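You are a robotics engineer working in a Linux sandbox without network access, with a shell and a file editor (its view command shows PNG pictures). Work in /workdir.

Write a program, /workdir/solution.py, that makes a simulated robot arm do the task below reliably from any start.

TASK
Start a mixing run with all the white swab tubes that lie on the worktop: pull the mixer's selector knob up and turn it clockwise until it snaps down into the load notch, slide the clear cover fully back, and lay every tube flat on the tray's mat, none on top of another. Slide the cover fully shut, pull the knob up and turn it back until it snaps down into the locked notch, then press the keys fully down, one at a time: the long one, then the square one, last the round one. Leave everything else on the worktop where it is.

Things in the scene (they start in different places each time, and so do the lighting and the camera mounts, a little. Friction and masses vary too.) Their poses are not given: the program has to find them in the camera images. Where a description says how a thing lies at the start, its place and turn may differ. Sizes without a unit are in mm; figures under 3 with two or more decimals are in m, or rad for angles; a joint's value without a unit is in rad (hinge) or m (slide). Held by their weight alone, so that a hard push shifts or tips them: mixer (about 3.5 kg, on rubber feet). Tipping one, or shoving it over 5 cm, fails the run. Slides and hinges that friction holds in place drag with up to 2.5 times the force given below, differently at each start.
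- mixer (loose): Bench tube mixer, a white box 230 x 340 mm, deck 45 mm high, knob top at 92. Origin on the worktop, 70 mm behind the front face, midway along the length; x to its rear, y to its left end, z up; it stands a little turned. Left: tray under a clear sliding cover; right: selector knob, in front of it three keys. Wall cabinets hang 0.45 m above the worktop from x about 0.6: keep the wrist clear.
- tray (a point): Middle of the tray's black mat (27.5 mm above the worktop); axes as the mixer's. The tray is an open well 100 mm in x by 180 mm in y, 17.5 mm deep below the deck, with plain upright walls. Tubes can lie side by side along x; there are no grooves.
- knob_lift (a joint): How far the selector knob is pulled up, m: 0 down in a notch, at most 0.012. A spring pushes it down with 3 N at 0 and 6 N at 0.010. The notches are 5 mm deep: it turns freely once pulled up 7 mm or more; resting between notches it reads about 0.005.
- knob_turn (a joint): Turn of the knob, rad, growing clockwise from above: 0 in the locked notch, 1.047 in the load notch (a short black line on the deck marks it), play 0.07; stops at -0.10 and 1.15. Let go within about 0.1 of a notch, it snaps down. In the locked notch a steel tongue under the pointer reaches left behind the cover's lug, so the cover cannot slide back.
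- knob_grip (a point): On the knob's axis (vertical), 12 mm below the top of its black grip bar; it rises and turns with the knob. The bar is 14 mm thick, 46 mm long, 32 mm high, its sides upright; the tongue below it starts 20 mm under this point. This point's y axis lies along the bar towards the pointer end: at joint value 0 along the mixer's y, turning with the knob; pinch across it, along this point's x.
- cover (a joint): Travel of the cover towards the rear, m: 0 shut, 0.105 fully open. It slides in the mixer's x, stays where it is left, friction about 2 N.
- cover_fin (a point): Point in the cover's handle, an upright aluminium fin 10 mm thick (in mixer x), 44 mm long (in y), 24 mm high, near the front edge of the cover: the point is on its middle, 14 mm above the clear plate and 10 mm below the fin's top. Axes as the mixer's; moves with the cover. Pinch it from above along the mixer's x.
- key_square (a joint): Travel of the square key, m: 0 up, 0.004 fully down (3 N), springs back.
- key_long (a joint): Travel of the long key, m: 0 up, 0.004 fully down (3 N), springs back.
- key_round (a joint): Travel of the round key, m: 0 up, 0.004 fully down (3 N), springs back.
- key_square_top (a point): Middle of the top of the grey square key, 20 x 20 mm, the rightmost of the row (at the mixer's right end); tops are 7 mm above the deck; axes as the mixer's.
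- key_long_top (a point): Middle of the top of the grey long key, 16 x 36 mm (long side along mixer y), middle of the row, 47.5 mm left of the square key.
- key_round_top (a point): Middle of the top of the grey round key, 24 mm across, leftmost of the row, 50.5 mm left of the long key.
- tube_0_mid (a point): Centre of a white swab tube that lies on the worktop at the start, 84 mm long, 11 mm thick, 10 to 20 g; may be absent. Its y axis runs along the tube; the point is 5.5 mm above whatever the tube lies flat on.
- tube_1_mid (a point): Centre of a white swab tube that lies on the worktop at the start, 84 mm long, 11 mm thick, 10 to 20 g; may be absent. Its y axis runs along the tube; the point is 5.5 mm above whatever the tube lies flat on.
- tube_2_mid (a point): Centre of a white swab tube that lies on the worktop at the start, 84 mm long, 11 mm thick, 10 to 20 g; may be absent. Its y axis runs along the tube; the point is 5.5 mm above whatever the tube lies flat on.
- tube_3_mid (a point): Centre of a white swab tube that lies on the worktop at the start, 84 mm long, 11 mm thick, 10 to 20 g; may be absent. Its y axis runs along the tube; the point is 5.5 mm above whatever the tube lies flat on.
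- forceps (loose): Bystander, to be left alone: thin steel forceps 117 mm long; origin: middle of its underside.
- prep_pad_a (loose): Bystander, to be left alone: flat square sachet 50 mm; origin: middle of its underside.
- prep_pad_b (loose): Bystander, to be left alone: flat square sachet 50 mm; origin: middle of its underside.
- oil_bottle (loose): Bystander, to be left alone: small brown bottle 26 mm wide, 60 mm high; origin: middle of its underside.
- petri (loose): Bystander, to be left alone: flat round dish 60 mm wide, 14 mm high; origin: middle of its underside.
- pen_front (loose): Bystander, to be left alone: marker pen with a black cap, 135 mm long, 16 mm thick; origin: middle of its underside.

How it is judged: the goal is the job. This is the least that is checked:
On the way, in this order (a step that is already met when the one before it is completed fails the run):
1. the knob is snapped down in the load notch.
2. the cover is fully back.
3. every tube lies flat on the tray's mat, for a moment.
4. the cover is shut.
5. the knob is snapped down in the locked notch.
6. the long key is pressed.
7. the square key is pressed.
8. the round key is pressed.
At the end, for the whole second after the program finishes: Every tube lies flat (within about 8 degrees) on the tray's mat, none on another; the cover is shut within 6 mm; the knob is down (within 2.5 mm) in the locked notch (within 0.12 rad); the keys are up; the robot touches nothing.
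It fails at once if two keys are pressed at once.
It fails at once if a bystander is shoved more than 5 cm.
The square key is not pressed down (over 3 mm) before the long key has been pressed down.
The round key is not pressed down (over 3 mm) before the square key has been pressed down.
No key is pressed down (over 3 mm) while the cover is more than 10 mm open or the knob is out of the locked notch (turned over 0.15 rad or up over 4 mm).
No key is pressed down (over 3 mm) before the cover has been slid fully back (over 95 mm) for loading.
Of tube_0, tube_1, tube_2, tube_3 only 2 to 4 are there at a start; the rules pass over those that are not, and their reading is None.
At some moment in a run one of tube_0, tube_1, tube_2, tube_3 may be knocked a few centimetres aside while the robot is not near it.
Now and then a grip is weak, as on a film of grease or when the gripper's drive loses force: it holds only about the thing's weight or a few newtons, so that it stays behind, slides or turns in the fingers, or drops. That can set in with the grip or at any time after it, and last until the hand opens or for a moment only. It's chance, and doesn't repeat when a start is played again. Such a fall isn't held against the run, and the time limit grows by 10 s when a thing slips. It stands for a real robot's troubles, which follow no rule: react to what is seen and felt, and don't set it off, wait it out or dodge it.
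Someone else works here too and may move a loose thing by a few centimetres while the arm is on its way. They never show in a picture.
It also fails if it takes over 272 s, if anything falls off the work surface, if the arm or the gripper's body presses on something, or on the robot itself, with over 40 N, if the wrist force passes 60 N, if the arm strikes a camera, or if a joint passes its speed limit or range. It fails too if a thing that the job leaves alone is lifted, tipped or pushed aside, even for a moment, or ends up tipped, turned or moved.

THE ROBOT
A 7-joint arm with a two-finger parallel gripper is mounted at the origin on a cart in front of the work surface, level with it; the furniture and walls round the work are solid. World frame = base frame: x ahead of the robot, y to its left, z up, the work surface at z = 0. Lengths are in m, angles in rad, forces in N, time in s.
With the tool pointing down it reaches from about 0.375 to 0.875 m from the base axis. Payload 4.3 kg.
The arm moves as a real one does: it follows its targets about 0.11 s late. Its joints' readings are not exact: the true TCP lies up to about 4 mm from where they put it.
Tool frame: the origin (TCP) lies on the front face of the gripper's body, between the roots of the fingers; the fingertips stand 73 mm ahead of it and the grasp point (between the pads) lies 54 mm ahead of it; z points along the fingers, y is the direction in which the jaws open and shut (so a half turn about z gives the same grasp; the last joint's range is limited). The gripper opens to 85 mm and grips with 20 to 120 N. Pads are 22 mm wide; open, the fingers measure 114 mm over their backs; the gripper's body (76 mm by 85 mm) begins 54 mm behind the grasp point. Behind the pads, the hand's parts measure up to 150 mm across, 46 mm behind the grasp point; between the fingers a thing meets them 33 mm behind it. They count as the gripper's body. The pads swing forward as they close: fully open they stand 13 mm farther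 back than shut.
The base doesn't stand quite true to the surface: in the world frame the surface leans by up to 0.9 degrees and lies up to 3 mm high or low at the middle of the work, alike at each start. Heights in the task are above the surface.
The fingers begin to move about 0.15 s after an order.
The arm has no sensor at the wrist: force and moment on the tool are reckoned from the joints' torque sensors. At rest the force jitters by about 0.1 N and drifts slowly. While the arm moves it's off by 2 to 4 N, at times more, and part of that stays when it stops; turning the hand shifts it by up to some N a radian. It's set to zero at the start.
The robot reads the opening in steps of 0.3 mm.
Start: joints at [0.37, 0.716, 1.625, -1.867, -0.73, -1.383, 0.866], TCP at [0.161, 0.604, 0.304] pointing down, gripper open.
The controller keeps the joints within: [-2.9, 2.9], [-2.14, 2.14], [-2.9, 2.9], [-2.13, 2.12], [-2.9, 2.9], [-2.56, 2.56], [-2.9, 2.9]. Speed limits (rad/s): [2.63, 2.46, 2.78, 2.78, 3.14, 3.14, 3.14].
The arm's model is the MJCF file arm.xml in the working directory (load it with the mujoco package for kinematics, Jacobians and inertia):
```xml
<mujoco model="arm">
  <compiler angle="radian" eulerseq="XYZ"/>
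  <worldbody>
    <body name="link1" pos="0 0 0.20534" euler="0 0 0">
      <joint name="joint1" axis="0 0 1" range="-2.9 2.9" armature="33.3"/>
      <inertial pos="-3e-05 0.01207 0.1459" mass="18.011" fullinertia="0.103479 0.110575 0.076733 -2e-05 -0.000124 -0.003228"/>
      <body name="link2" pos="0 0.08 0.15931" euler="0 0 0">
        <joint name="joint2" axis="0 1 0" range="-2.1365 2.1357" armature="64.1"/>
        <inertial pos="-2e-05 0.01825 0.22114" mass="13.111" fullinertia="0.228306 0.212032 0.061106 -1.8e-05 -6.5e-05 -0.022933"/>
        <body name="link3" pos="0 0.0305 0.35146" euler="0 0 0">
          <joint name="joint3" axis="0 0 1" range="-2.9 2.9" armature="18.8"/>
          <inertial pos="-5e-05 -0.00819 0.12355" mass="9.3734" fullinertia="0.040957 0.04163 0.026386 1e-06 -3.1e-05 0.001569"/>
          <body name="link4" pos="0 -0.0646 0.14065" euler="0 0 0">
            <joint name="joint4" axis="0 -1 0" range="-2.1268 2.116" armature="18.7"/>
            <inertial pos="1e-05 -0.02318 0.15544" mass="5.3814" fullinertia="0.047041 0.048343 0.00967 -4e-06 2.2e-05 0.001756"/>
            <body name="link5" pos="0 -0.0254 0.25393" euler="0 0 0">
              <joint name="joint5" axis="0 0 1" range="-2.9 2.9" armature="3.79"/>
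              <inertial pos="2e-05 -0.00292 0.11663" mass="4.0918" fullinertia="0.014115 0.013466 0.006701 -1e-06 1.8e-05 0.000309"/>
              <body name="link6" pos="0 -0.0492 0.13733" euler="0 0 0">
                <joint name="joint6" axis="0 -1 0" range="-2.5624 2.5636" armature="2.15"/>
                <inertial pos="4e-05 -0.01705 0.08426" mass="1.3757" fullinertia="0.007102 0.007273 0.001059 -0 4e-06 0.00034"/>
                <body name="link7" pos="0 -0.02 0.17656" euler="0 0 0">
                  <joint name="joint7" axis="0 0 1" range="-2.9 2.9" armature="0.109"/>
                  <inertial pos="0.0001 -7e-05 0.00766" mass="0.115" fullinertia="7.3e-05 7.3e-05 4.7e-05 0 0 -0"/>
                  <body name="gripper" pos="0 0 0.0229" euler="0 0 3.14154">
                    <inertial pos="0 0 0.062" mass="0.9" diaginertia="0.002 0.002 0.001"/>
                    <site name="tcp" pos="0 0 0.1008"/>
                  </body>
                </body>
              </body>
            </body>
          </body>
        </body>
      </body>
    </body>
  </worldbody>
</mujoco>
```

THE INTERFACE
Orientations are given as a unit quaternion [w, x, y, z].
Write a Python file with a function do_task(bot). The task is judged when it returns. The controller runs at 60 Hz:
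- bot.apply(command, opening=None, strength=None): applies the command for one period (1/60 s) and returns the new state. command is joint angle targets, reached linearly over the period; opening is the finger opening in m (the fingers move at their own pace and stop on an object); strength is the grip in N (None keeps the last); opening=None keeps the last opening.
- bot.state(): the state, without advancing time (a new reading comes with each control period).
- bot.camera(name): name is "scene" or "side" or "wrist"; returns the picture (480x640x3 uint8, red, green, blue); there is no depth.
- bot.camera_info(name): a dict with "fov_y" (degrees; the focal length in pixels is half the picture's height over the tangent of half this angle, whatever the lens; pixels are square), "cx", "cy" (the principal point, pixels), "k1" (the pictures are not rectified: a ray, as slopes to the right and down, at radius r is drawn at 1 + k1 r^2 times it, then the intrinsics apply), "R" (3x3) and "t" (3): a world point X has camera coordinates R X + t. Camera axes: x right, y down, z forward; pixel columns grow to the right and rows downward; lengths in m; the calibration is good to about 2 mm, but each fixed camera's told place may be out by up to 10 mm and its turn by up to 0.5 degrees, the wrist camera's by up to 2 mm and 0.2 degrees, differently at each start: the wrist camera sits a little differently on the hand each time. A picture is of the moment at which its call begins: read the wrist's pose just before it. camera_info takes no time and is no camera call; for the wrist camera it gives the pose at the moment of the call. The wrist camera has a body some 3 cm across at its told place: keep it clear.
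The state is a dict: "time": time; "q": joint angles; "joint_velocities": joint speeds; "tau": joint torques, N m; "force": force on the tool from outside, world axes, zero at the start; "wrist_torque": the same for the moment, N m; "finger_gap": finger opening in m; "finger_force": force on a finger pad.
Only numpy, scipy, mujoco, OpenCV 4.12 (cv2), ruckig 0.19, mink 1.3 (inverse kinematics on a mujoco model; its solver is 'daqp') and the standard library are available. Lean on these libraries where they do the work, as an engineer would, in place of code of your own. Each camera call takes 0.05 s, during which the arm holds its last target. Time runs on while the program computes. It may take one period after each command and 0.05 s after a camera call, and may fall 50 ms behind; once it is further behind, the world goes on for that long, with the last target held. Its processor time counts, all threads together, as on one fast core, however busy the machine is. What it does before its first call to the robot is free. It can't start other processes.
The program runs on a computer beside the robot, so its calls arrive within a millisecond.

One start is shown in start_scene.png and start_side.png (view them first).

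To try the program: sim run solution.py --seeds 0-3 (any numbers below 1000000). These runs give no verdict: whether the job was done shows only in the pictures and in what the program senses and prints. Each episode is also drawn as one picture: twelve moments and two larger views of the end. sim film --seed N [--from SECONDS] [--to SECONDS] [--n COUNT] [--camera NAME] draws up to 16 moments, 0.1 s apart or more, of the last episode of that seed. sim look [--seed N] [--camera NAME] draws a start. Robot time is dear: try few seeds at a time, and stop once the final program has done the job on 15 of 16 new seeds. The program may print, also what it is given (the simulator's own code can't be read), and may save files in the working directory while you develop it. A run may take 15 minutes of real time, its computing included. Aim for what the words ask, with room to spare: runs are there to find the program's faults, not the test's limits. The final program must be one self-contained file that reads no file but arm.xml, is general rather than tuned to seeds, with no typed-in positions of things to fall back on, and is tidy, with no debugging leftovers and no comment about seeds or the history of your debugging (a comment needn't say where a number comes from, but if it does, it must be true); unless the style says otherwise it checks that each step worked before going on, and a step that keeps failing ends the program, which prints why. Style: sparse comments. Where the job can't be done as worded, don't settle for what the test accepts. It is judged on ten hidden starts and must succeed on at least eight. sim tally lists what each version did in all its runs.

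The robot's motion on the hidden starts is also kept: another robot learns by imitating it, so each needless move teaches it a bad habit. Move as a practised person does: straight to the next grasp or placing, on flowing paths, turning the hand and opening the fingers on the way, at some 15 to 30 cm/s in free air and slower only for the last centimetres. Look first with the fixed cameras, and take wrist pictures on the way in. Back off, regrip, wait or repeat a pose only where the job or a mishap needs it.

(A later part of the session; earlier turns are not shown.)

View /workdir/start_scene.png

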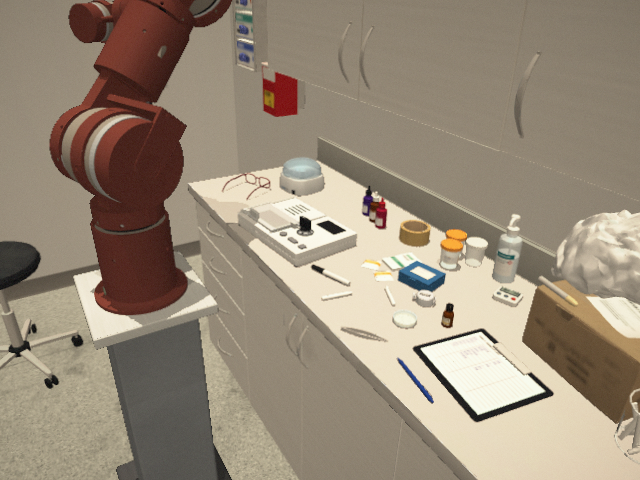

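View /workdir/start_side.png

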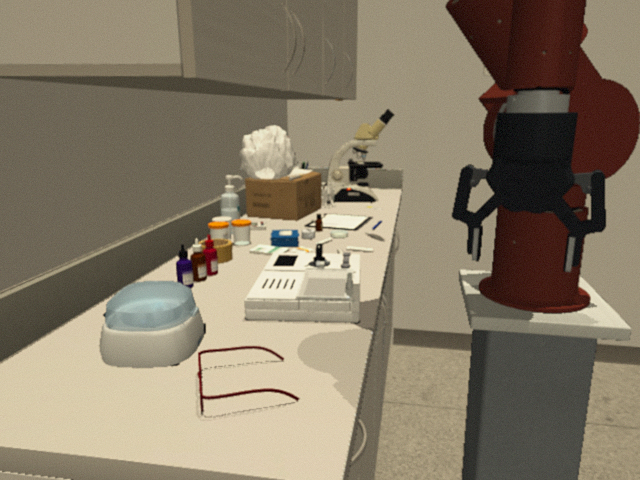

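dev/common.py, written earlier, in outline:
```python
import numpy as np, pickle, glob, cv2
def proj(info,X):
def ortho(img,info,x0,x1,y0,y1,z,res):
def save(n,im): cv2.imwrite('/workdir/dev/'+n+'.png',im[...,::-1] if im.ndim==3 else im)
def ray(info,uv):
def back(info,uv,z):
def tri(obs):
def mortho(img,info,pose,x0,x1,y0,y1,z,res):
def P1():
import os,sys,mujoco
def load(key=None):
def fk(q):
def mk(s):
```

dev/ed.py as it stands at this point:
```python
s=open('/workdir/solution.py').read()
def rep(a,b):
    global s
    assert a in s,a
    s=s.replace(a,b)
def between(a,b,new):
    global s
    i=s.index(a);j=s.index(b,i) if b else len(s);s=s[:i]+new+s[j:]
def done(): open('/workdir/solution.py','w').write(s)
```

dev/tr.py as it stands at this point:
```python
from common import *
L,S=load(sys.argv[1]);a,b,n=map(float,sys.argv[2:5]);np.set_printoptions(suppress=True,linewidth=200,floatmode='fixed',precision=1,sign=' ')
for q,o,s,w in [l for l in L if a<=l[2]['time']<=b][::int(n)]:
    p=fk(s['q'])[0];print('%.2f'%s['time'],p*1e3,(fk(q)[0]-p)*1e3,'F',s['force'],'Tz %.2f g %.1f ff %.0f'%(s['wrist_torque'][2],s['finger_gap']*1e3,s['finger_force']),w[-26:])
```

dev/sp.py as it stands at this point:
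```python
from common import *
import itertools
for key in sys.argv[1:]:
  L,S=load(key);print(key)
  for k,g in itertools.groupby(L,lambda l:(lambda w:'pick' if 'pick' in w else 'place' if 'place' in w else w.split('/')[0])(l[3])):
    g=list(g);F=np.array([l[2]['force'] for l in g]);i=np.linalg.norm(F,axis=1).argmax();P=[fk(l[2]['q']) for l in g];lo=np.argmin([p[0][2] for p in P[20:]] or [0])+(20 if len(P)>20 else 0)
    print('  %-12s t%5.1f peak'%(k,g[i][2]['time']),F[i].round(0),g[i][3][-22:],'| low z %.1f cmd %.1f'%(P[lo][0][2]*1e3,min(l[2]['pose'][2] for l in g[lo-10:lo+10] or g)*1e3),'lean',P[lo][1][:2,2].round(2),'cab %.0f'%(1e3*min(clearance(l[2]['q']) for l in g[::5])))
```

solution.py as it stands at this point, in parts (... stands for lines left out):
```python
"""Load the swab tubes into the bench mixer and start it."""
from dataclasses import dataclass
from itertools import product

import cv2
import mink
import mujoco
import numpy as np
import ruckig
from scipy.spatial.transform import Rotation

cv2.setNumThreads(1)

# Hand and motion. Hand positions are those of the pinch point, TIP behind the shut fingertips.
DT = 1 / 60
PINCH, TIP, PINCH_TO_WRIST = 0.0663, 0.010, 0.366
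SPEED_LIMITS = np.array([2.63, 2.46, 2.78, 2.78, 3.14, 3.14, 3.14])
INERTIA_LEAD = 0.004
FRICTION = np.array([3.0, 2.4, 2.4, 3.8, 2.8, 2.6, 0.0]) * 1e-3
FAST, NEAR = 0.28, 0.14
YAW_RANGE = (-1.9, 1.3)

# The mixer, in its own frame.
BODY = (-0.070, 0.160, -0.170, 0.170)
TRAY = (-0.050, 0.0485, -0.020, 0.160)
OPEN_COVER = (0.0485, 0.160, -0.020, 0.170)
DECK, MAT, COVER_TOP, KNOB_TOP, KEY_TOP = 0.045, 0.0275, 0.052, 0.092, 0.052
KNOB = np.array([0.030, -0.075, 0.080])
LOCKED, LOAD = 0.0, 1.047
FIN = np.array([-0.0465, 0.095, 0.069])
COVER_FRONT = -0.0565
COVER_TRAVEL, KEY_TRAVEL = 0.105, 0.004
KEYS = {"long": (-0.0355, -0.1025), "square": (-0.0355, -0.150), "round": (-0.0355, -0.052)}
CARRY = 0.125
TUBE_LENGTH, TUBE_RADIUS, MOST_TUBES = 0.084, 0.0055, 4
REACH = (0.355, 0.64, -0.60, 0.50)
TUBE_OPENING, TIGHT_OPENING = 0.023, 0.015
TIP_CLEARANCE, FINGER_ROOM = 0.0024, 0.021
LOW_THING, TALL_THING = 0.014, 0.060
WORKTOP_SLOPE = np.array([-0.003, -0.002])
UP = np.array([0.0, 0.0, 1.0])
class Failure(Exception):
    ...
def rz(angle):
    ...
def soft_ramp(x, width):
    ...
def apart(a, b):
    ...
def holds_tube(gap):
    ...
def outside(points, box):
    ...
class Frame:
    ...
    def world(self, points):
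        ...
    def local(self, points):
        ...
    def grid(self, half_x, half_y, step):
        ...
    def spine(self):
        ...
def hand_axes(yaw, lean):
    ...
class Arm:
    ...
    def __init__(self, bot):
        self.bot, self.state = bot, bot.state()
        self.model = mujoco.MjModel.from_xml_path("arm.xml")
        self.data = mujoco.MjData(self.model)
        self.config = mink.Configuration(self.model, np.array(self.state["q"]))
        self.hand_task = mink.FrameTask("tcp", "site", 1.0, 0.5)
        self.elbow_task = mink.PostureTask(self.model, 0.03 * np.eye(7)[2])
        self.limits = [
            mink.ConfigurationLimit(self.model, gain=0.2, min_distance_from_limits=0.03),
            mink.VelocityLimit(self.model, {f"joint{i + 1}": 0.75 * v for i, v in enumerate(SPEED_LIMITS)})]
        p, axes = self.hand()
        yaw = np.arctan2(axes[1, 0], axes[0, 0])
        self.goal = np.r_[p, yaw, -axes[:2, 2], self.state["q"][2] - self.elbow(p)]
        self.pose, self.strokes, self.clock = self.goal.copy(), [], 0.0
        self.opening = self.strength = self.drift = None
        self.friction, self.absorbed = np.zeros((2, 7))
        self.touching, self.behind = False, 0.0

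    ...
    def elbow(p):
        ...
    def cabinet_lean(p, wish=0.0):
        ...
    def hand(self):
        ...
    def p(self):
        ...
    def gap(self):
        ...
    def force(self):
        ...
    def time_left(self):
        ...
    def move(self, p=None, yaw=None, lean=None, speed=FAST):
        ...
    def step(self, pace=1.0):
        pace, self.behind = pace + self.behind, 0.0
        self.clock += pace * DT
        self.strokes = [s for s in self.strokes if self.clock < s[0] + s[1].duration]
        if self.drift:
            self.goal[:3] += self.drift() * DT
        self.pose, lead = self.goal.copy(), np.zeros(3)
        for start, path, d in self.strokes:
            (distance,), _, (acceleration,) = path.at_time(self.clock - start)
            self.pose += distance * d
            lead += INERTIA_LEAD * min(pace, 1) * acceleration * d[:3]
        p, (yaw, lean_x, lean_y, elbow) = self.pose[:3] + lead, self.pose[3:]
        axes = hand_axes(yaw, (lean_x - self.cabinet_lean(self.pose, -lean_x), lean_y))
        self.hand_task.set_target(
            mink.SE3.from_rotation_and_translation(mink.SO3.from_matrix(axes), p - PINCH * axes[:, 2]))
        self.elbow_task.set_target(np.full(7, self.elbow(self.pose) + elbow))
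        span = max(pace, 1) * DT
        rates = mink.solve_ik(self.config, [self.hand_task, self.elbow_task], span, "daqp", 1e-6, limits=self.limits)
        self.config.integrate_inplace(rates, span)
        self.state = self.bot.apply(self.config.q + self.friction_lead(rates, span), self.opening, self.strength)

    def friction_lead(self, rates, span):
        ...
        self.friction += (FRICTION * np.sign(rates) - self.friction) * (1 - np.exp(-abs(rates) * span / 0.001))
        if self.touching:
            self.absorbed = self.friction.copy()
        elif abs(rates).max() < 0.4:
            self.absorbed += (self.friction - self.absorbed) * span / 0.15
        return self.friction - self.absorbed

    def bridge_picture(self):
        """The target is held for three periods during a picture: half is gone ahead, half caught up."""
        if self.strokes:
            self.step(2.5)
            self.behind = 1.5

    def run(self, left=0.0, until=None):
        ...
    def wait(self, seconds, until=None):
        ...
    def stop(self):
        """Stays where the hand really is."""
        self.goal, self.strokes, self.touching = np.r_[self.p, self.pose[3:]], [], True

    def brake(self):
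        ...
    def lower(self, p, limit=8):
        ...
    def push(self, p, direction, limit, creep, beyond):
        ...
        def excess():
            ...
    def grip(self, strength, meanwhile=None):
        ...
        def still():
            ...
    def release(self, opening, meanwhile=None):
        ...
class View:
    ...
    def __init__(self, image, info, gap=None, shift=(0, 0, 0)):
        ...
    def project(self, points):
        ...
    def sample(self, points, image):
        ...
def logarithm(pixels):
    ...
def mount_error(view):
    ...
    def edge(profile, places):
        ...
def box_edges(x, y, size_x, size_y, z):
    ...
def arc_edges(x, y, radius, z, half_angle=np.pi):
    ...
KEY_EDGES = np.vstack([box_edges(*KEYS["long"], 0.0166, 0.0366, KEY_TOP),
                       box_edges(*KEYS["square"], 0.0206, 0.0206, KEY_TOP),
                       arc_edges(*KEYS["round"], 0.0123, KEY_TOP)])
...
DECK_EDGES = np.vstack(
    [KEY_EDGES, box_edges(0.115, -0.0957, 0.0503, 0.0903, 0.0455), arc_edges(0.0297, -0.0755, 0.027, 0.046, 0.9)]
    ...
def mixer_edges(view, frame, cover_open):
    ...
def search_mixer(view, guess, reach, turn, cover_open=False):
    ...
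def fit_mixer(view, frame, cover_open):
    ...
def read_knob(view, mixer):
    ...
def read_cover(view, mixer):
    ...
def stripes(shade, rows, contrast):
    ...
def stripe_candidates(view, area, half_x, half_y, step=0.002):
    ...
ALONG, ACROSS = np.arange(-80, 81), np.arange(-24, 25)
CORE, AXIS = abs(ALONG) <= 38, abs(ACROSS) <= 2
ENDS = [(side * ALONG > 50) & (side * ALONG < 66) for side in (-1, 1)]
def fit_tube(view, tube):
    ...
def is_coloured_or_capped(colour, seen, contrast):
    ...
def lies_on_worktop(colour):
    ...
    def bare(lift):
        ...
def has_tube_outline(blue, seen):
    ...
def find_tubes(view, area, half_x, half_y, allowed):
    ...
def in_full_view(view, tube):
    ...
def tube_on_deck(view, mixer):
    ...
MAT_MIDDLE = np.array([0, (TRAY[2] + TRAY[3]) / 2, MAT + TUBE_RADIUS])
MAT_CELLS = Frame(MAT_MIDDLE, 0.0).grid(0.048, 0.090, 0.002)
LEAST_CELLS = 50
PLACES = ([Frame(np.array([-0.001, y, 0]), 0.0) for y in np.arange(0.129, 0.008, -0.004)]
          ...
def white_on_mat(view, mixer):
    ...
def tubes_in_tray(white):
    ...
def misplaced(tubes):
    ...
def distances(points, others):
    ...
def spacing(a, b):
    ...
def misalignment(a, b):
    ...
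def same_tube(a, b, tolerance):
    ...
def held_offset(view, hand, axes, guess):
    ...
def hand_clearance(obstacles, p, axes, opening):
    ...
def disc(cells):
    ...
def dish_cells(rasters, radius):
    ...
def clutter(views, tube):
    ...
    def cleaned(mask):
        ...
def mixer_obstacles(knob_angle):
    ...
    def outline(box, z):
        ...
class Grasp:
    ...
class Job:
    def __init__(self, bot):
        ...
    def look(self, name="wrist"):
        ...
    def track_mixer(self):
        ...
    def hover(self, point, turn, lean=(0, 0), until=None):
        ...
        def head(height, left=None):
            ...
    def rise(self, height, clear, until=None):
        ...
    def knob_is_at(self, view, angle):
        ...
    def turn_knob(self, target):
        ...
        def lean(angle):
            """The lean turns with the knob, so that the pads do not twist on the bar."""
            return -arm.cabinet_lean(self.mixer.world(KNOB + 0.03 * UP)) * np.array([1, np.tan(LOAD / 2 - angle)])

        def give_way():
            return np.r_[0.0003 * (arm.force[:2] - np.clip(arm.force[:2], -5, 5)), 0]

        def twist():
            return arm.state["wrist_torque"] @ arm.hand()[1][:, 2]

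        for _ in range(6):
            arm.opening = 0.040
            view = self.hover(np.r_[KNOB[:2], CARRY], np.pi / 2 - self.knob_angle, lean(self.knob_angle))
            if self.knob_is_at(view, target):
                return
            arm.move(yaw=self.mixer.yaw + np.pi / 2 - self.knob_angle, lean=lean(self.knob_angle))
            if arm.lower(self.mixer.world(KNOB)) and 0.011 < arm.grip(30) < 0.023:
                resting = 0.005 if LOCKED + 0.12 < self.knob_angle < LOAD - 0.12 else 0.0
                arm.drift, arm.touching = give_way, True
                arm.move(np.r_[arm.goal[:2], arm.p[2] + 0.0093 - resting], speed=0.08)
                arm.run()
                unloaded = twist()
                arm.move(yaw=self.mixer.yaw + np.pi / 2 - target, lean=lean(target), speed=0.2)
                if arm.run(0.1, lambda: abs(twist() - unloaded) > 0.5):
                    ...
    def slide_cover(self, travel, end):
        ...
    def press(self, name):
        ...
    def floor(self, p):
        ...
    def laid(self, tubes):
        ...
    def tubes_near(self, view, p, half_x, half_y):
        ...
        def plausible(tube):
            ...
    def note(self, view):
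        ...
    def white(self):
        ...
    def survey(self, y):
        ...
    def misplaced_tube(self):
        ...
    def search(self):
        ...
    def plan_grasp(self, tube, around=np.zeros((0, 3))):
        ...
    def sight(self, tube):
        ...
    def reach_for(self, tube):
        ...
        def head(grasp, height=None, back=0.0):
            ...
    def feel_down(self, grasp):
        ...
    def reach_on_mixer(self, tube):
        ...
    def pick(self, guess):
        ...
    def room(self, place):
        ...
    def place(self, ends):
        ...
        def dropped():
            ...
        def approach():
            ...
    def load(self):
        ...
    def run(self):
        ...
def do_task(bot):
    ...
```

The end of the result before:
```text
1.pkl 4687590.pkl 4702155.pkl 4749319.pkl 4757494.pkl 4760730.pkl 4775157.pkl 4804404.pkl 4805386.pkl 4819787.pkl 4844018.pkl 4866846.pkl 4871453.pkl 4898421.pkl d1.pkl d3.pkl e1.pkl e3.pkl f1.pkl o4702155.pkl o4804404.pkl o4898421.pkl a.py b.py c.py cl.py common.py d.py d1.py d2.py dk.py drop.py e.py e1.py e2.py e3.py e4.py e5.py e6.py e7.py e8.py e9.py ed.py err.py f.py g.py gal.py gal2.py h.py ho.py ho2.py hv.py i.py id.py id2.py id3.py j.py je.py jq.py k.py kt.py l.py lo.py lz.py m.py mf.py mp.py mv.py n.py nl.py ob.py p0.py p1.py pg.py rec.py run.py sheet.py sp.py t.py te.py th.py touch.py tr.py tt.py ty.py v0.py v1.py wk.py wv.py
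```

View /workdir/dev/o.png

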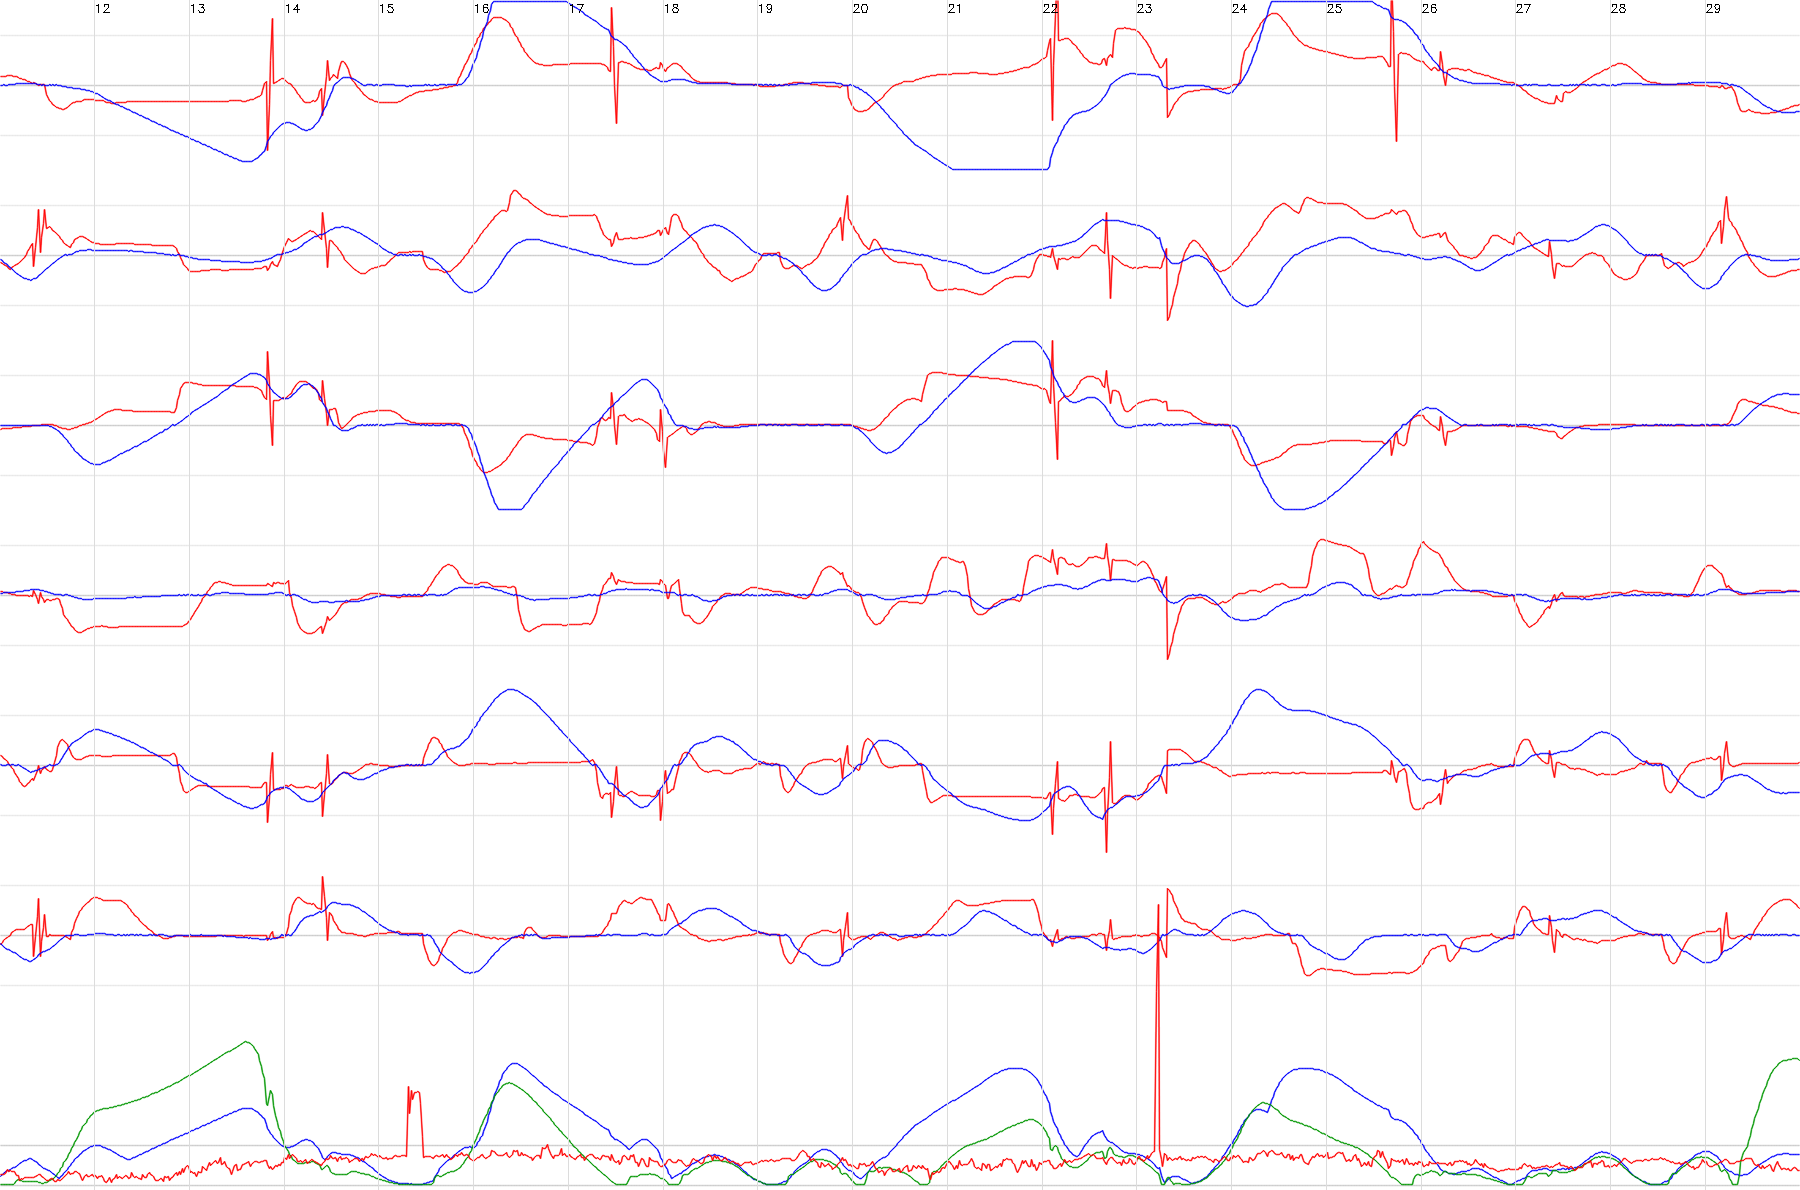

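```bash
cd /workdir/dev && cat > gate2.py <<'EOF'
import pickle,numpy as np
from scipy.ndimage import gaussian_filter1d as gf, binary_dilation
D=pickle.load(open('servo.pkl','rb'));np.set_printoptions(suppress=True,precision=2,linewidth=200)
c=lambda k:np.concatenate([d[k] for d in D])
for d in D:
    t=d['t'];d['e']=gf(np.array([np.interp(t-.1,t,u) for u in d['u'].T]).T-d['q'],2,axis=0)
    d['vs']=gf(d['v'],1.5,axis=0);d['a']=np.gradient(gf(d['v'],2,axis=0),axis=0)*60;d['vu']=np.gradient(gf(d['u'],1.5,axis=0),axis=0)*60
    s=np.zeros(7);S=[]
    for v in d['vu']: s=s+(np.sign(v)-s)*(1-np.exp(-abs(v)/60/.001));S.append(s)
    d['s']=gf(np.array([np.interp(t-.1,t,x) for x in np.array(S).T]).T,2,axis=0)
    bad=np.array([('grip' in w or 'release' in w or 'push' in w or w.endswith('turn_knob')) for w in d['w']])|(np.linalg.norm(d['F'],axis=1)>9)
    bad=np.convolve(bad,np.ones(50))[:len(t)]>0;d['ok']=~bad
e,vs,a,vu,s,ok,p=[c(k) for k in('e','vs','a','vu','s','ok','p')]
X=np.stack([vs,a,s],2)[:,:6]
def fit(g,T,show=False):
    I=np.zeros((6,3));H=np.empty_like(X)
    for k in range(len(X)): H[k]=X[k]-I;I+=H[k]*g[k]/60/T
    r=[]
    for i in range(6):
        A=np.c_[H[ok,i],vs[ok,i]];b=np.linalg.lstsq(A,e[ok,i],rcond=None)[0];r.append((A@b-e[ok,i]).std()*1e3)
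        if show:print(i,b*1e3)
    return np.array(r)
if __name__=='__main__':
  tv=np.linalg.norm(np.gradient(gf(p,2,axis=0),axis=0),axis=1)*60
  for name,sp,ths in(('act7',abs(vs).max(1),(.2,.25,.3,.35,.4,.5)),('act6',abs(vs[:,:6]).max(1),(.3,.4)),('cmd7',abs(vu).max(1),(.25,.3,.35,.4)),('norm',np.linalg.norm(vs,axis=1),(.4,.5,.6)),('tcp',tv,(.1,.15,.2))):
    for th in ths:
        print(name,th,[(T,fit(sp<th,T).mean().round(3)) for T in(.12,.2,.3)])
EOF
python gate2.py
```

```text
act7 0.2 [(0.12, np.float64(1.716)), (0.2, np.float64(1.761)), (0.3, np.float64(1.903))]
act7 0.25 [(0.12, np.float64(1.668)), (0.2, np.float64(1.621)), (0.3, np.float64(1.734))]
act7 0.3 [(0.12, np.float64(1.708)), (0.2, np.float64(1.558)), (0.3, np.float64(1.614))]
act7 0.35 [(0.12, np.float64(1.9)), (0.2, np.float64(1.67)), (0.3, np.float64(1.633))]
act7 0.4 [(0.12, np.float64(2.09)), (0.2, np.float64(1.839)), (0.3, np.float64(1.742))]
act7 0.5 [(0.12, np.float64(2.321)), (0.2, np.float64(2.076)), (0.3, np.float64(1.937))]
act6 0.3 [(0.12, np.float64(2.124)), (0.2, np.float64(1.956)), (0.3, np.float64(1.947))]
act6 0.4 [(0.12, np.float64(2.418)), (0.2, np.float64(2.218)), (0.3, np.float64(2.109))]
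cmd7 0.25 [(0.12, np.float64(1.852)), (0.2, np.float64(1.951)), (0.3, np.float64(2.117))]
cmd7 0.3 [(0.12, np.float64(1.83)), (0.2, np.float64(1.84)), (0.3, np.float64(1.974))]
cmd7 0.35 [(0.12, np.float64(1.914)), (0.2, np.float64(1.837)), (0.3, np.float64(1.912))]
cmd7 0.4 [(0.12, np.float64(2.032)), (0.2, np.float64(1.892)), (0.3, np.float64(1.897))]
norm 0.4 [(0.12, np.float64(1.797)), (0.2, np.float64(1.694)), (0.3, np.float64(1.769))]
norm 0.5 [(0.12, np.float64(1.901)), (0.2, np.float64(1.694)), (0.3, np.float64(1.688))]
norm 0.6 [(0.12, np.float64(2.152)), (0.2, np.float64(1.9)), (0.3, np.float64(1.8))]
tcp 0.1 [(0.12, np.float64(2.089)), (0.2, np.float64(2.01)), (0.3, np.float64(2.049))]
tcp 0.15 [(0.12, np.float64(2.34)), (0.2, np.float64(2.162)), (0.3, np.float64(2.088))]
tcp 0.2 [(0.12, np.float64(2.497)), (0.2, np.float64(2.299)), (0.3, np.float64(2.164))]
```

```bash
cd /workdir/dev && cat > kt2.py <<'EOF'
from common import *
np.set_printoptions(suppress=True,linewidth=220,floatmode='fixed',precision=2,sign=' ')
for key in '4757494 4804404 4819787 4760730 4866846 4805386 4871453 4775157 4749319 4844018'.split():
    L,S=load(key);seg=[[]]
    for l in L:
        if l[3] in('turn_knob','turn_knob/brake'):seg[-1].append(l[2])
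        elif seg[-1]:seg.append([])
    for s in seg[:-1]:
        q7=np.array([x['q'][6] for x in s]);k=np.argmax(abs(q7-q7[0])>.004)-3
        tau=np.array([x['tau'][6] for x in s]);tw=np.array([x['wrist_torque']@fk(x['q'])[1][:,2] for x in s]);F=np.array([x['force'] for x in s]);g=np.array([x['finger_gap'] for x in s])
        print(key,'%.0f'%s[0]['time'],'dq %.2f'%(q7[-1]-q7[0]),'tau',np.array([tau[k],min(tau[k:]),max(tau[k:])]),'tw',np.array([tw[k],min(tw[k:]),max(tw[k:])]),'Fxy %.0f'%np.linalg.norm(F[k:,:2],axis=1).max(),'Fz',np.array([F[k,2],F[k:,2].max()]),'gap',g.min()*1e3,g.max()*1e3,'move',(fk(s[-1]['q'])[0]-fk(s[0]['q'])[0])*1e3)
EOF
python kt2.py; cat > gate3.py <<'EOF'
from gate2 import *
sp=abs(vs).max(1)
for th in(.28,.3,.32):print(th,[(T,round(fit(sp<th,T).mean(),3)) for T in(.17,.2,.23)])
print(fit(sp<.3,.2,True))
EOF
python gate3.py
```

```text
4757494 4 dq 1.11 tau [ 0.75  0.29  1.17] tw [-0.01 -0.11  0.15] Fxy 14 Fz [-5.09 -5.03] gap 13.524000000000001 13.524000000000001 move [ 1.77  0.13  9.82]
4757494 54 dq -1.11 tau [-1.14 -1.27 -0.41] tw [ 0.17 -0.04  0.21] Fxy 11 Fz [-7.37 -4.86] gap 13.202 13.524000000000001 move [ 0.65 -0.52  7.91]
4804404 4 dq 2.03 tau [ 0.89  0.33  1.85] tw [ 0.06 -0.11  0.12] Fxy 15 Fz [-8.18 -6.31] gap 17.388 18.032 move [ 1.63 -0.52 10.88]
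4804404 51 dq -2.25 tau [-0.86 -1.70  0.39] tw [-0.02 -0.08  0.17] Fxy 18 Fz [-6.76 -5.23] gap 16.744000000000003 18.354000000000003 move [-0.60  0.42  8.82]
4819787 4 dq 1.12 tau [ 1.15  0.36  1.57] tw [-0.45 -0.56  0.13] Fxy 13 Fz [-6.71 -5.37] gap 13.202 13.202 move [ 1.19 -0.72  9.55]
4819787 35 dq -1.09 tau [-0.83 -1.35 -0.09] tw [ 0.04 -0.37  0.25] Fxy 15 Fz [-7.24 -5.56] gap 13.202 13.202 move [-0.25 -1.14  7.82]
4760730 4 dq 1.09 tau [ 0.34  0.34  1.06] tw [ 0.42 -0.19  0.47] Fxy 13 Fz [-8.30 -5.80] gap 13.524000000000001 13.524000000000001 move [ 1.39 -0.94 10.04]
4760730 35 dq -1.20 tau [-0.85 -1.22 -0.29] tw [-0.07 -0.23  0.30] Fxy 12 Fz [-8.80 -6.12] gap 13.524000000000001 13.524000000000001 move [-1.31 -1.60  8.51]
4866846 4 dq 1.15 tau [ 0.82  0.39  1.16] tw [-0.03 -0.13  0.04] Fxy 14 Fz [-7.43 -5.26] gap 13.846 13.846 move [ 0.29  0.04  9.46]
4866846 54 dq -1.16 tau [-0.77 -1.17 -0.50] tw [-0.13 -0.13  0.20] Fxy 16 Fz [-7.53 -5.17] gap 13.524000000000001 13.524000000000001 move [-2.80 -0.18  7.48]
4805386 4 dq 1.06 tau [ 0.76  0.44  1.16] tw [-0.02 -0.06  0.06] Fxy 14 Fz [-6.06 -4.82] gap 13.524000000000001 13.524000000000001 move [-0.60  0.73  9.63]
4805386 46 dq -1.12 tau [-0.87 -1.20 -0.39] tw [ 0.07 -0.09  0.11] Fxy 13 Fz [-6.18 -5.21] gap 13.524000000000001 13.524000000000001 move [-0.35 -0.23  8.30]
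4871453 4 dq 1.27 tau [ 1.55  0.99  2.41] tw [-0.83 -1.22 -0.38] Fxy 15 Fz [-7.77 -6.57] gap 14.168 14.168 move [ 1.85 -1.40 10.38]
4871453 51 dq -0.37 tau [-0.65 -1.02  0.65] tw [-0.09 -1.08 -0.05] Fxy 14 Fz [-7.57 -5.84] gap 14.168 14.168 move [-4.05 -0.22  8.04]
4871453 54 dq -0.85 tau [-0.02 -0.54  0.74] tw [-0.82 -1.21 -0.50] Fxy 15 Fz [-7.22 -4.83] gap 14.168 14.168 move [-3.56  0.00  2.17]
4775157 4 dq 1.07 tau [ 0.72  0.53  1.18] tw [-0.05 -0.15  0.06] Fxy 12 Fz [-5.15 -5.15] gap 13.202 13.524000000000001 move [ 0.77 -1.76  9.13]
4775157 36 dq -1.04 tau [ 0.98 -0.99  1.01] tw [-0.29 -0.32  0.08] Fxy 11 Fz [-5.85 -5.85] gap 13.202 13.202 move [-0.12  0.11  8.40]
4749319 4 dq 1.20 tau [ 0.79  0.54  1.19] tw [-0.04 -0.24  0.18] Fxy 12 Fz [-7.45 -5.38] gap 13.524000000000001 13.846 move [ 0.82  1.53  9.79]
4749319 45 dq -1.17 tau [-1.10 -1.17 -0.37] tw [ 0.15 -0.29  0.24] Fxy 10 Fz [-7.54 -4.27] gap 13.524000000000001 13.524000000000001 move [-2.11 -1.00  7.81]
4844018 4 dq 1.09 tau [ 0.65  0.31  1.13] tw [ 0.12 -0.05  0.33] Fxy 12 Fz [-7.69 -5.82] gap 13.202 13.202 move [ 1.27  0.44  9.52]
4844018 51 dq -1.09 tau [-0.92 -1.32 -0.64] tw [ 0.11 -0.04  0.28] Fxy 11 Fz [-8.64 -6.88] gap 13.202 13.202 move [ 0.24 -0.54  7.92]
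0.28 [(0.17, np.float64(1.575)), (0.2, np.float64(1.563)), (0.23, np.float64(1.573))]
0.3 [(0.17, np.float64(1.583)), (0.2, np.float64(1.558)), (0.23, np.float64(1.558))]
0.32 [(0.17, np.float64(1.629)), (0.2, np.float64(1.585)), (0.23, np.float64(1.57))]
0 [ 9.15  1.86  2.56 -7.2 ]
1 [13.11  4.25  1.38 -5.9 ]
2 [ 12.85   1.58   2.01 -12.06]
3 [ 26.47   1.34   3.21 -14.91]
4 [ 5.74  0.23  3.16 -6.32]
5 [ 1.92 -0.01  3.36 -4.84]
[1.91 1.53 1.8  1.82 1.04 1.24]
```

```bash
cd /workdir/dev && cat > gate4.py <<'EOF'
import pickle,numpy as np
from common import fk
from scipy.ndimage import gaussian_filter1d as gf
import gate2
D=gate2.D
def jac(q):
    p=fk(q)[0];return np.array([(fk(q+1e-4*np.eye(7)[i])[0]-p)/1e-4 for i in range(7)]).T
for d in D:
    z=d['p'][:,2];w=np.array(d['w'])
    m=np.array([x.endswith('reach_for/lower') for x in w])&(z<.04)&(np.linalg.norm(d['F'],axis=1)<9)
    d['m']=np.flatnonzero(m);d['J']=np.array([jac(d['q'][k]) for k in d['m']])
    d['acc']=np.gradient(np.gradient(gf(d['pose'][:,:3],3,axis=0),axis=0),axis=0)*3600
    d['vr']=np.vstack([d['vs'][6:],np.zeros((6,7))])
    d['Jall']=np.array([jac(q) for q in d['q'][::6]]).repeat(6,0)
def ev(F,th,T,k=0,show=False):
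    R=[]
    for d in D:
        fr,ab=np.zeros((2,7));lead=np.zeros((len(d['t']),7));tr=np.zeros(3);TR=np.zeros((len(d['t']),3));err=np.zeros_like(TR)
        for n,v in enumerate(d['vr']):
            if n>=6: err[n]=d['Jall'][n]@(lead[n-6]-d['e'][n])+.004*d['acc'][n-6]+TR[n-6]
            fr=fr+(F*np.sign(v)-fr)*(1-np.exp(-abs(v)/60/.001))
            if abs(v).max()<th: ab=ab+(fr-ab)/60/T;tr=tr-tr/60/T
            tr=tr-k/60*err[max(n-1,0)]*d['ok'][n]
            lead[n]=fr-ab;TR[n]=tr
        for g in np.split(d['m'],np.flatnonzero(np.diff(d['m'])>10)+1):
            R.append(np.r_[np.linalg.norm(err[g,:2],axis=1).max(),np.linalg.norm(err[g[-1],:2]),err[g[-1],2]]*1e3)
    R=np.array(R);print(th,T,k,'xy max: mean %.1f max %.1f | end xy mean %.1f max %.1f | z %.1f %.1f'%(R[:,0].mean(),R[:,0].max(),R[:,1].mean(),R[:,1].max(),R[:,2].min(),R[:,2].max()))
    if show:print(R[:,0].round(1))
F0=np.array([3.0,2.4,2.4,3.8,2.8,2.6,0])*1e-3
ev(F0,.4,.15,0,1)
for th,T in((.3,.2),(.27,.2),(.3,.15)):ev(F0,th,T,0,1)
for k in(1,2,3,4):ev(F0,.3,.2,k,k==3)
EOF
python gate4.py
```

```text
0.4 0.15 0 xy max: mean 3.8 max 10.3 | end xy mean 1.8 max 7.4 | z -2.8 1.1
[ 6.7  1.9  2.   2.3  2.3  3.3  2.2  4.   4.3  5.6  4.7  1.4  5.4  1.   1.7  1.8  3.8  3.5  4.5  5.3  4.7  4.2  1.9  1.5 10.3  4.3  2.3  3.7  3.2  6.2  9.4  1.9]
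0.3 0.2 0 xy max: mean 3.5 max 7.6 | end xy mean 1.7 max 6.1 | z -2.6 0.7
[3.7 1.9 2.3 2.3 2.8 3.1 3.8 4.  4.7 4.3 4.2 1.8 3.4 1.2 1.5 1.7 4.  3.8 4.5 3.2 4.7 2.9 2.5 2.7 7.6 5.3 2.8 4.5 3.  5.  6.6 2. ]
0.27 0.2 0 xy max: mean 3.7 max 7.3 | end xy mean 1.7 max 5.6 | z -3.2 0.5
[4.4 1.9 2.3 2.7 2.7 3.2 5.  4.  5.3 4.  3.8 2.7 3.4 1.5 1.7 2.4 4.1 4.2 4.1 2.8 5.  2.1 4.  4.4 7.3 6.1 3.6 4.3 2.7 5.2 6.3 1.9]
0.3 0.15 0 xy max: mean 3.4 max 7.6 | end xy mean 1.7 max 6.4 | z -2.5 1.0
[3.5 1.9 2.  2.3 2.6 2.9 3.4 4.1 4.5 4.5 4.3 1.3 3.4 1.1 1.5 1.6 3.8 3.6 4.8 3.4 4.7 3.  2.2 2.2 7.6 4.9 2.6 4.6 3.1 4.8 6.4 1.7]
0.3 0.2 1 xy max: mean 2.6 max 4.1 | end xy mean 1.6 max 3.7 | z -1.9 0.9
0.3 0.2 2 xy max: mean 2.4 max 4.1 | end xy mean 1.6 max 3.3 | z -1.6 1.0
0.3 0.2 3 xy max: mean 2.4 max 4.1 | end xy mean 1.6 max 3.3 | z -1.5 1.1
[2.5 1.7 2.1 2.3 2.4 3.4 2.8 2.7 3.1 2.7 4.1 1.7 1.4 0.9 1.3 0.8 4.  3.6 3.3 2.5 2.2 1.2 1.7 1.6 3.4 2.8 1.9 3.1 3.2 2.9 2.  1.9]
0.3 0.2 4 xy max: mean 2.4 max 4.0 | end xy mean 1.6 max 3.5 | z -1.5 1.1
```

```bash
cd /workdir/dev && cat > e10.py <<'EOF'
from ed import *
rep('''from dataclasses import dataclass
''','''from collections import deque
from dataclasses import dataclass
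''')
rep("INERTIA_LEAD = 0.004\n","LAG, INERTIA_LEAD = 0.1, 0.004\n")
rep('''        self.touching, self.behind = False, 0.0
''','''        self.trim, self.trail = np.zeros(3), deque(maxlen=10)
        self.touching, self.behind = False, 0.0
''')
rep("self.pose[:3] + lead, self.pose[3:]","self.pose[:3] + lead + self.trim, self.pose[3:]")
between("        self.state = self.bot.apply(self.config.q + self.friction_lead","    def bridge_picture",
'''        self.compensate(rates, span)
        self.state = self.bot.apply(self.config.q + self.friction - self.absorbed, self.opening, self.strength)
        self.trail.append(np.r_[self.state["time"], self.pose[:3]])

    def compensate(self, rates, span):
        """Makes up for joint friction and the remaining path error until the servos do, at low speed."""
        self.friction += (FRICTION * np.sign(rates) - self.friction) * (1 - np.exp(-abs(rates) * span / 0.001))
        if self.touching:
            self.absorbed, self.trim = self.friction.copy(), np.zeros(3)
            self.trail.clear()
        elif abs(rates).max() < 0.3:
            self.absorbed += (self.friction - self.absorbed) * span / 0.2
            self.trim -= self.trim * span / 0.2
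        if len(self.trail) == self.trail.maxlen:
            times, *path = np.transpose(self.trail)
            due = [np.interp(times[-1] - LAG, times, coordinate) for coordinate in path]
            self.trim = np.clip(self.trim + 2 * span * (due - self.p), -0.008, 0.008)

''')
rep("self.goal, self.strokes, self.touching = np.r_[self.p, self.pose[3:]], [], True",
"self.goal, self.strokes, self.trim, self.touching = np.r_[self.p, self.pose[3:]], [], np.zeros(3), True")
rep("0.0003 * (arm.force[:2]","0.0006 * (arm.force[:2]")
rep('''        def twist():
            return arm.state["wrist_torque"] @ arm.hand()[1][:, 2]
''','''        def jammed():
            """A knob that stays in its notch prises the pads apart."""
            return arm.gap > gap + 0.003 or arm.state["finger_force"] > 45
''')
rep("                unloaded = twist()\n","                gap = arm.gap\n")
rep("if arm.run(0.1, lambda: abs(twist() - unloaded) > 0.5):","if arm.run(0.1, jammed):")
done()
EOF
python e10.py; cat d1.py; python - <<'EOF'
from common import *
for key in '4757494 4804404 4819787 4871453 4749319'.split():
    L,S=load(key);print(key,max(l[2]['finger_force'] for l in L if l[3]=='turn_knob'))
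EOF
cat > kj.py <<'EOF'

# fault test: the first pull on the knob does not happen
_mv=Arm.move;_n=[0]
def _move(self,p=None,yaw=None,lean=None,speed=FAST):
    if speed==0.08 and not _n[0]: _n[0]=1;return
    _mv(self,p,yaw,lean,speed)
Arm.move=_move
EOF
./go 4 dev/kj.py; python tr.py 4804404 3.8 7 4; python sp.py 4804404
```

```text
DROPS=[(0,-0.15),(1,-0.06),(2,0.03),(3,-0.24)]

_D=dict(ys=None,until=-1,armed=True)
def HOOK(rec,q,o,st):
    j=rec.job
    if not hasattr(j,'loaded'): return q,o,st
    if _D['ys'] is None: _D['ys']=list(DROPS)
    t=j.arm.state['time']
    if t<_D['until']: return q,0.02,st
    if _D['ys'] and 'place' in rec.where() and o==0 and 0.008<j.arm.gap<0.013 and j.arm.p[2]>0.1 and j.loaded>=_D['ys'][0][0]:
        y=j.mixer.local(j.arm.p)[1]
        if y>_D['ys'][0][1]-0.04:
            _D['ys'].pop(0);_D['until']=t+0.12;print('FORCED DROP',j.mixer.local(j.arm.p).round(3))
    return q,o,st
4757494 34.27427887916565
4804404 45.238869114546105
4819787 32.577464282512665
4871453 33.41942532453686
4749319 34.51548307668418
seed 4: ran (61.93 s, 0.19 s of it while the program computed)
  peaks (forces smoothed over 0.04 s; joint_speed as a share of its limit): {'wrist_N': 18.18, 'joint_speed': 0.74}
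  printed:
    log 4804404
    6.7 turn_knob ([0.5537, 0.0853, 0.0004], [[0.53, -0.18], [0.56, -0.34], [0.42, -0.26]])
    10.8 the cover is not at its stop; trying again
    13.1 the cover is not at its stop; trying again
    15.4 the cover is not at its stop; trying again
    17.6 slide_cover ([0.556, 0.086, -0.0], [[0.53, -0.18], [0.56, -0.34], [0.42, -0.26]])
    25.8 place (True, [[0.002, 0.128]], [[0.56, -0.34], [0.42, -0.26]])
    33.7 place (True, [[0.002, 0.129], [0.002, 0.098]], [[0.56, -0.34]])
    41.8 place (True, [[0.002, 0.129], [0.001, 0.098], [0.001, 0.065]], [])
    46.7 slide_cover ([0.5567, 0.0851, -0.0003], [])
    51.8 turn_knob ([0.5612, 0.0808, 0.0004], [])
    mixer [0.56  0.081 0.001] 0.07
seed 4 drawn, picture: /workdir/pics/film_41_4.png
1 run
3.81 [ 587.3   12.0   98.5] [-1.5  1.0 -9.6] F [ 1.7  0.8  1.1] Tz 0.10 g 39.9 ff 0 turn_knob/lower
3.88 [ 585.1   12.4   90.5] [ 0.9  0.1 -5.6] F [ 1.9  1.6  0.3] Tz 0.15 g 39.9 ff 0 turn_knob/lower
3.94 [ 583.9   12.5   84.2] [ 3.6 -0.5 -1.2] F [ 1.7  1.0  0.1] Tz 0.14 g 39.9 ff 0 turn_knob/lower
4.01 [ 583.8   12.4   80.4] [ 5.0 -0.8  1.7] F [ 1.7  0.6 -0.0] Tz 0.10 g 39.9 ff 0 turn_knob/lower
4.08 [ 583.9   12.4   78.7] [ 5.2 -0.9  2.9] F [ 1.6  0.9  0.2] Tz 0.11 g 39.9 ff 0 turn_knob/grip/wait
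4.14 [ 584.3   12.3   78.6] [ 4.4 -0.9  3.3] F [ 1.9  0.8  1.2] Tz 0.10 g 39.9 ff 0 turn_knob/grip/wait
4.21 [ 584.6   12.3   78.7] [ 3.8 -0.8  3.2] F [ 1.6  0.6  0.3] Tz 0.09 g 36.4 ff 0 turn_knob/grip/wait
4.28 [ 585.6   12.3   79.4] [ 2.4 -0.8  2.4] F [ 1.4  0.3 -0.2] Tz 0.04 g 26.7 ff 0 turn_knob/grip/wait
4.34 [ 586.6   12.2   80.2] [ 0.4 -0.7  1.0] F [-4.6  1.6 -3.4] Tz 0.26 g 18.4 ff 28 turn_knob/grip/wait
4.41 [ 586.8   12.2   80.7] [ 0.3 -0.5  0.2] F [-8.2  2.5 -4.6] Tz 0.40 g 18.4 ff 29 turn_knob
4.47 [ 586.9   12.2   80.8] [-0.4 -0.3 -0.3] F [-9.0  2.8 -4.6] Tz 0.44 g 18.4 ff 29 turn_knob
4.54 [ 586.9   12.2   80.8] [-0.5 -0.3 -0.3] F [-9.0  2.7 -4.8] Tz 0.48 g 18.4 ff 29 turn_knob
4.61 [ 587.1   11.9   80.9] [-0.9  0.0 -0.3] F [-12.1   8.1  -4.6] Tz 0.84 g 18.4 ff 30 turn_knob
4.67 [ 587.7   11.1   81.0] [-1.8  0.9 -0.5] F [-9.2 10.5 -5.1] Tz 0.93 g 18.4 ff 28 turn_knob
4.74 [ 588.8   10.6   81.3] [-3.1  1.7 -0.8] F [-9.4  7.2 -4.9] Tz 0.83 g 18.4 ff 29 turn_knob
4.81 [ 589.3   10.5   81.4] [-3.7  1.8 -0.9] F [-10.3   3.1  -5.2] Tz 0.76 g 18.4 ff 31 turn_knob
4.88 [ 589.1   11.1   81.3] [-3.6  1.1 -0.8] F [ -4.2 -10.1  -7.6] Tz 0.21 g 18.4 ff 33 turn_knob
4.94 [ 588.7   11.7   81.5] [-3.1  0.2 -0.9] F [  1.2 -10.8 -10.2] Tz 0.29 g 18.7 ff 36 turn_knob
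5.01 [ 588.8   11.8   82.9] [-3.0  0.0 -2.2] F [-6.2  1.6  5.4] Tz 0.54 g 18.0 ff 32 turn_knob
5.08 [ 589.3   11.4   84.4] [-3.6  0.4 -3.7] F [-14.1  10.4   4.8] Tz 0.96 g 18.0 ff 35 turn_knob
5.14 [ 589.3   11.4   85.0] [-3.9  0.8 -4.3] F [-11.8  10.8  -1.0] Tz 0.73 g 18.0 ff 31 turn_knob
5.21 [ 589.3   11.8   85.0] [-3.9  0.4 -4.1] F [-8.3  2.9 -0.7] Tz 0.27 g 18.0 ff 29 turn_knob
5.28 [ 589.0   12.1   84.7] [-3.7  0.2 -3.8] F [-4.8 -2.3  4.3] Tz -0.02 g 17.7 ff 28 turn_knob
5.34 [ 589.0   12.2   84.6] [-3.5  0.1 -3.6] F [-4.9 -2.9  4.2] Tz -0.08 g 17.7 ff 28 turn_knob
5.41 [ 589.4   12.4   84.6] [-3.8 -0.1 -3.5] F [-11.7  -5.0   0.6] Tz -0.36 g 17.7 ff 29 turn_knob
5.47 [ 590.1   12.9   84.7] [-4.7 -0.6 -3.6] F [-8.4 -5.7 -2.2] Tz -0.40 g 17.7 ff 28 turn_knob
5.54 [ 590.3   13.2   84.6] [-4.9 -0.9 -3.4] F [-8.2 -7.8 -5.2] Tz -0.58 g 17.7 ff 28 turn_knob
5.61 [ 589.9   13.3   84.4] [-4.5 -1.0 -3.2] F [-4.4 -7.4 -6.7] Tz -0.53 g 17.7 ff 28 turn_knob
5.67 [ 589.8   13.5   84.2] [-4.3 -1.3 -2.9] F [ -3.0 -10.7  -6.2] Tz -0.69 g 17.7 ff 28 turn_knob
5.74 [ 589.7   13.5   84.0] [-4.2 -1.6 -2.8] F [ -2.5 -11.4  -6.1] Tz -0.70 g 17.7 ff 28 turn_knob
5.81 [ 589.8   13.5   84.0] [-4.2 -1.8 -2.9] F [ -4.1 -10.3  -6.5] Tz -0.74 g 17.7 ff 29 turn_knob
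5.88 [ 589.9   13.4   83.9] [-4.3 -1.9 -3.9] F [-6.1 -9.6 -6.1] Tz -0.75 g 17.7 ff 30 turn_knob
5.94 [ 589.9   13.1   83.6] [-4.4 -1.7 -3.8] F [-6.8 -3.6 -5.7] Tz -0.48 g 17.7 ff 31 turn_knob
6.01 [ 589.7   12.7   83.1] [-4.2 -1.3 -3.7] F [-3.3  2.6 -6.0] Tz -0.02 g 17.7 ff 32 turn_knob/release/wait
6.08 [ 589.5   12.7   82.6] [-4.0 -1.3 -3.9] F [ 0.3  2.9 -5.8] Tz 0.10 g 17.7 ff 32 turn_knob/release/wait
6.14 [ 589.4   12.7   82.0] [-4.0 -1.3 -3.7] F [ 5.3 -2.1 -5.3] Tz 0.02 g 19.3 ff 6 turn_knob/release/wait
6.21 [ 589.4   12.6   81.2] [-4.0 -1.2 -2.5] F [ 1.3  3.2 -0.6] Tz 0.17 g 28.7 ff 0 turn_knob/rise
6.28 [ 588.6   11.9   80.3] [-3.1 -0.5 -0.4] F [ 1.2  2.7  0.1] Tz 0.16 g 38.6 ff 0 turn_knob/rise
6.34 [ 587.6   11.7   79.9] [-2.2 -0.2  2.7] F [ 1.3  2.2 -0.0] Tz 0.16 g 39.9 ff 0 turn_knob/rise
6.41 [ 586.7   11.7   80.2] [-1.3 -0.3  6.3] F [ 1.7  1.8 -0.3] Tz 0.15 g 39.9 ff 0 turn_knob/rise
6.47 [ 585.1   11.6   82.2] [ 0.3 -0.2  9.7] F [ 1.0  2.1 -1.9] Tz 0.17 g 39.9 ff 0 turn_knob/rise
6.54 [ 584.2   12.2   86.6] [ 1.1 -0.8 12.0] F [ 0.5  1.8 -1.8] Tz 0.10 g 39.9 ff 0 turn_knob/rise
6.61 [ 584.6   13.3   93.3] [ 0.7 -1.9 12.4] F [ 0.5  2.0 -1.4] Tz 0.11 g 39.9 ff 0 turn_knob/rise
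6.67 [ 585.4   13.8  101.8] [-0.1 -2.4 10.7] F [ 1.9  1.8 -2.3] Tz 0.19 g 39.9 ff 0 turn_knob/rise
6.79 [ 586.7   13.2  116.8] [-2.0 -0.9  4.0] F [ 1.6  1.9 -1.3] Tz 0.18 g 39.9 ff 0 slide_cover/hover/head
6.86 [ 587.2   13.1  122.9] [-3.3  0.9  1.0] F [ 1.9  2.3 -1.4] Tz 0.19 g 39.9 ff 0 slide_cover/hover/head
6.92 [ 586.3   13.1  126.3] [-4.5  7.2 -1.1] F [ 2.6  1.3 -1.5] Tz 0.21 g 36.4 ff 0 slide_cover/hover/head
6.99 [ 584.2   14.6  127.4] [-5.4 10.8 -1.9] F [ 3.2  0.5 -1.5] Tz 0.25 g 34.1 ff 0 slide_cover/hover/head
4804404
  turn_knob    t  5.1 peak [-15.  14.   2.] turn_knob | low z 78.5 cmd 80.5 lean [0.29 0.14] cab 38
  slide_cover  t 10.1 peak [-17.   5.  -5.] slide_cover/release | low z 67.8 cmd 68.9 lean [ 0.31 -0.  ] cab 63
  load         t 17.6 peak [ 2.  1. -2.] load/bridge_picture | low z 99.3 cmd 114.1 lean [0.34 0.  ] cab 85
  pick         t 21.7 peak [ 4.  6. 17.] load/pick/grip/wait | low z 13.4 cmd 13.2 lean [0.01 0.  ] cab 33
  place        t 21.8 peak [ 3.  3. 12.] load/place/rise | low z 23.2 cmd 16.2 lean [0.03 0.  ] cab 33
  pick         t 29.4 peak [ 3.  8. 17.] load/pick/grip/wait | low z 13.4 cmd 13.5 lean [-0.  0.] cab 23
  place        t 29.4 peak [ 5.  9. 13.] load/place/rise | low z 23.0 cmd 16.6 lean [-0.  0.] cab 22
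  pick         t 37.3 peak [-1.  0.  9.] load/pick/grip/wait | low z 14.0 cmd 14.2 lean [ 0.07 -0.  ] cab 30
  place        t 37.8 peak [ 2.  1. -5.] d/place/approach/hover | low z 24.3 cmd 17.3 lean [0.09 0.  ] cab 30
  slide_cover  t 46.0 peak [20. -1.  5.] ide_cover/release/wait | low z 67.8 cmd 69.0 lean [ 0.32 -0.  ] cab 46
  turn_knob    t 51.3 peak [17. -7. -8.] turn_knob/release/wait | low z 78.4 cmd 79.8 lean [ 0.3  -0.18] cab 33
  press        t 59.6 peak [-2.  6. 16.] press/rise | low z 57.1 cmd 56.8 lean [0.06 0.  ] cab 27
  rise         t 60.0 peak [ 2.  2. -1.] rise | low z 95.2 cmd 87.4 lean [ 0.11 -0.  ] cab 38
```

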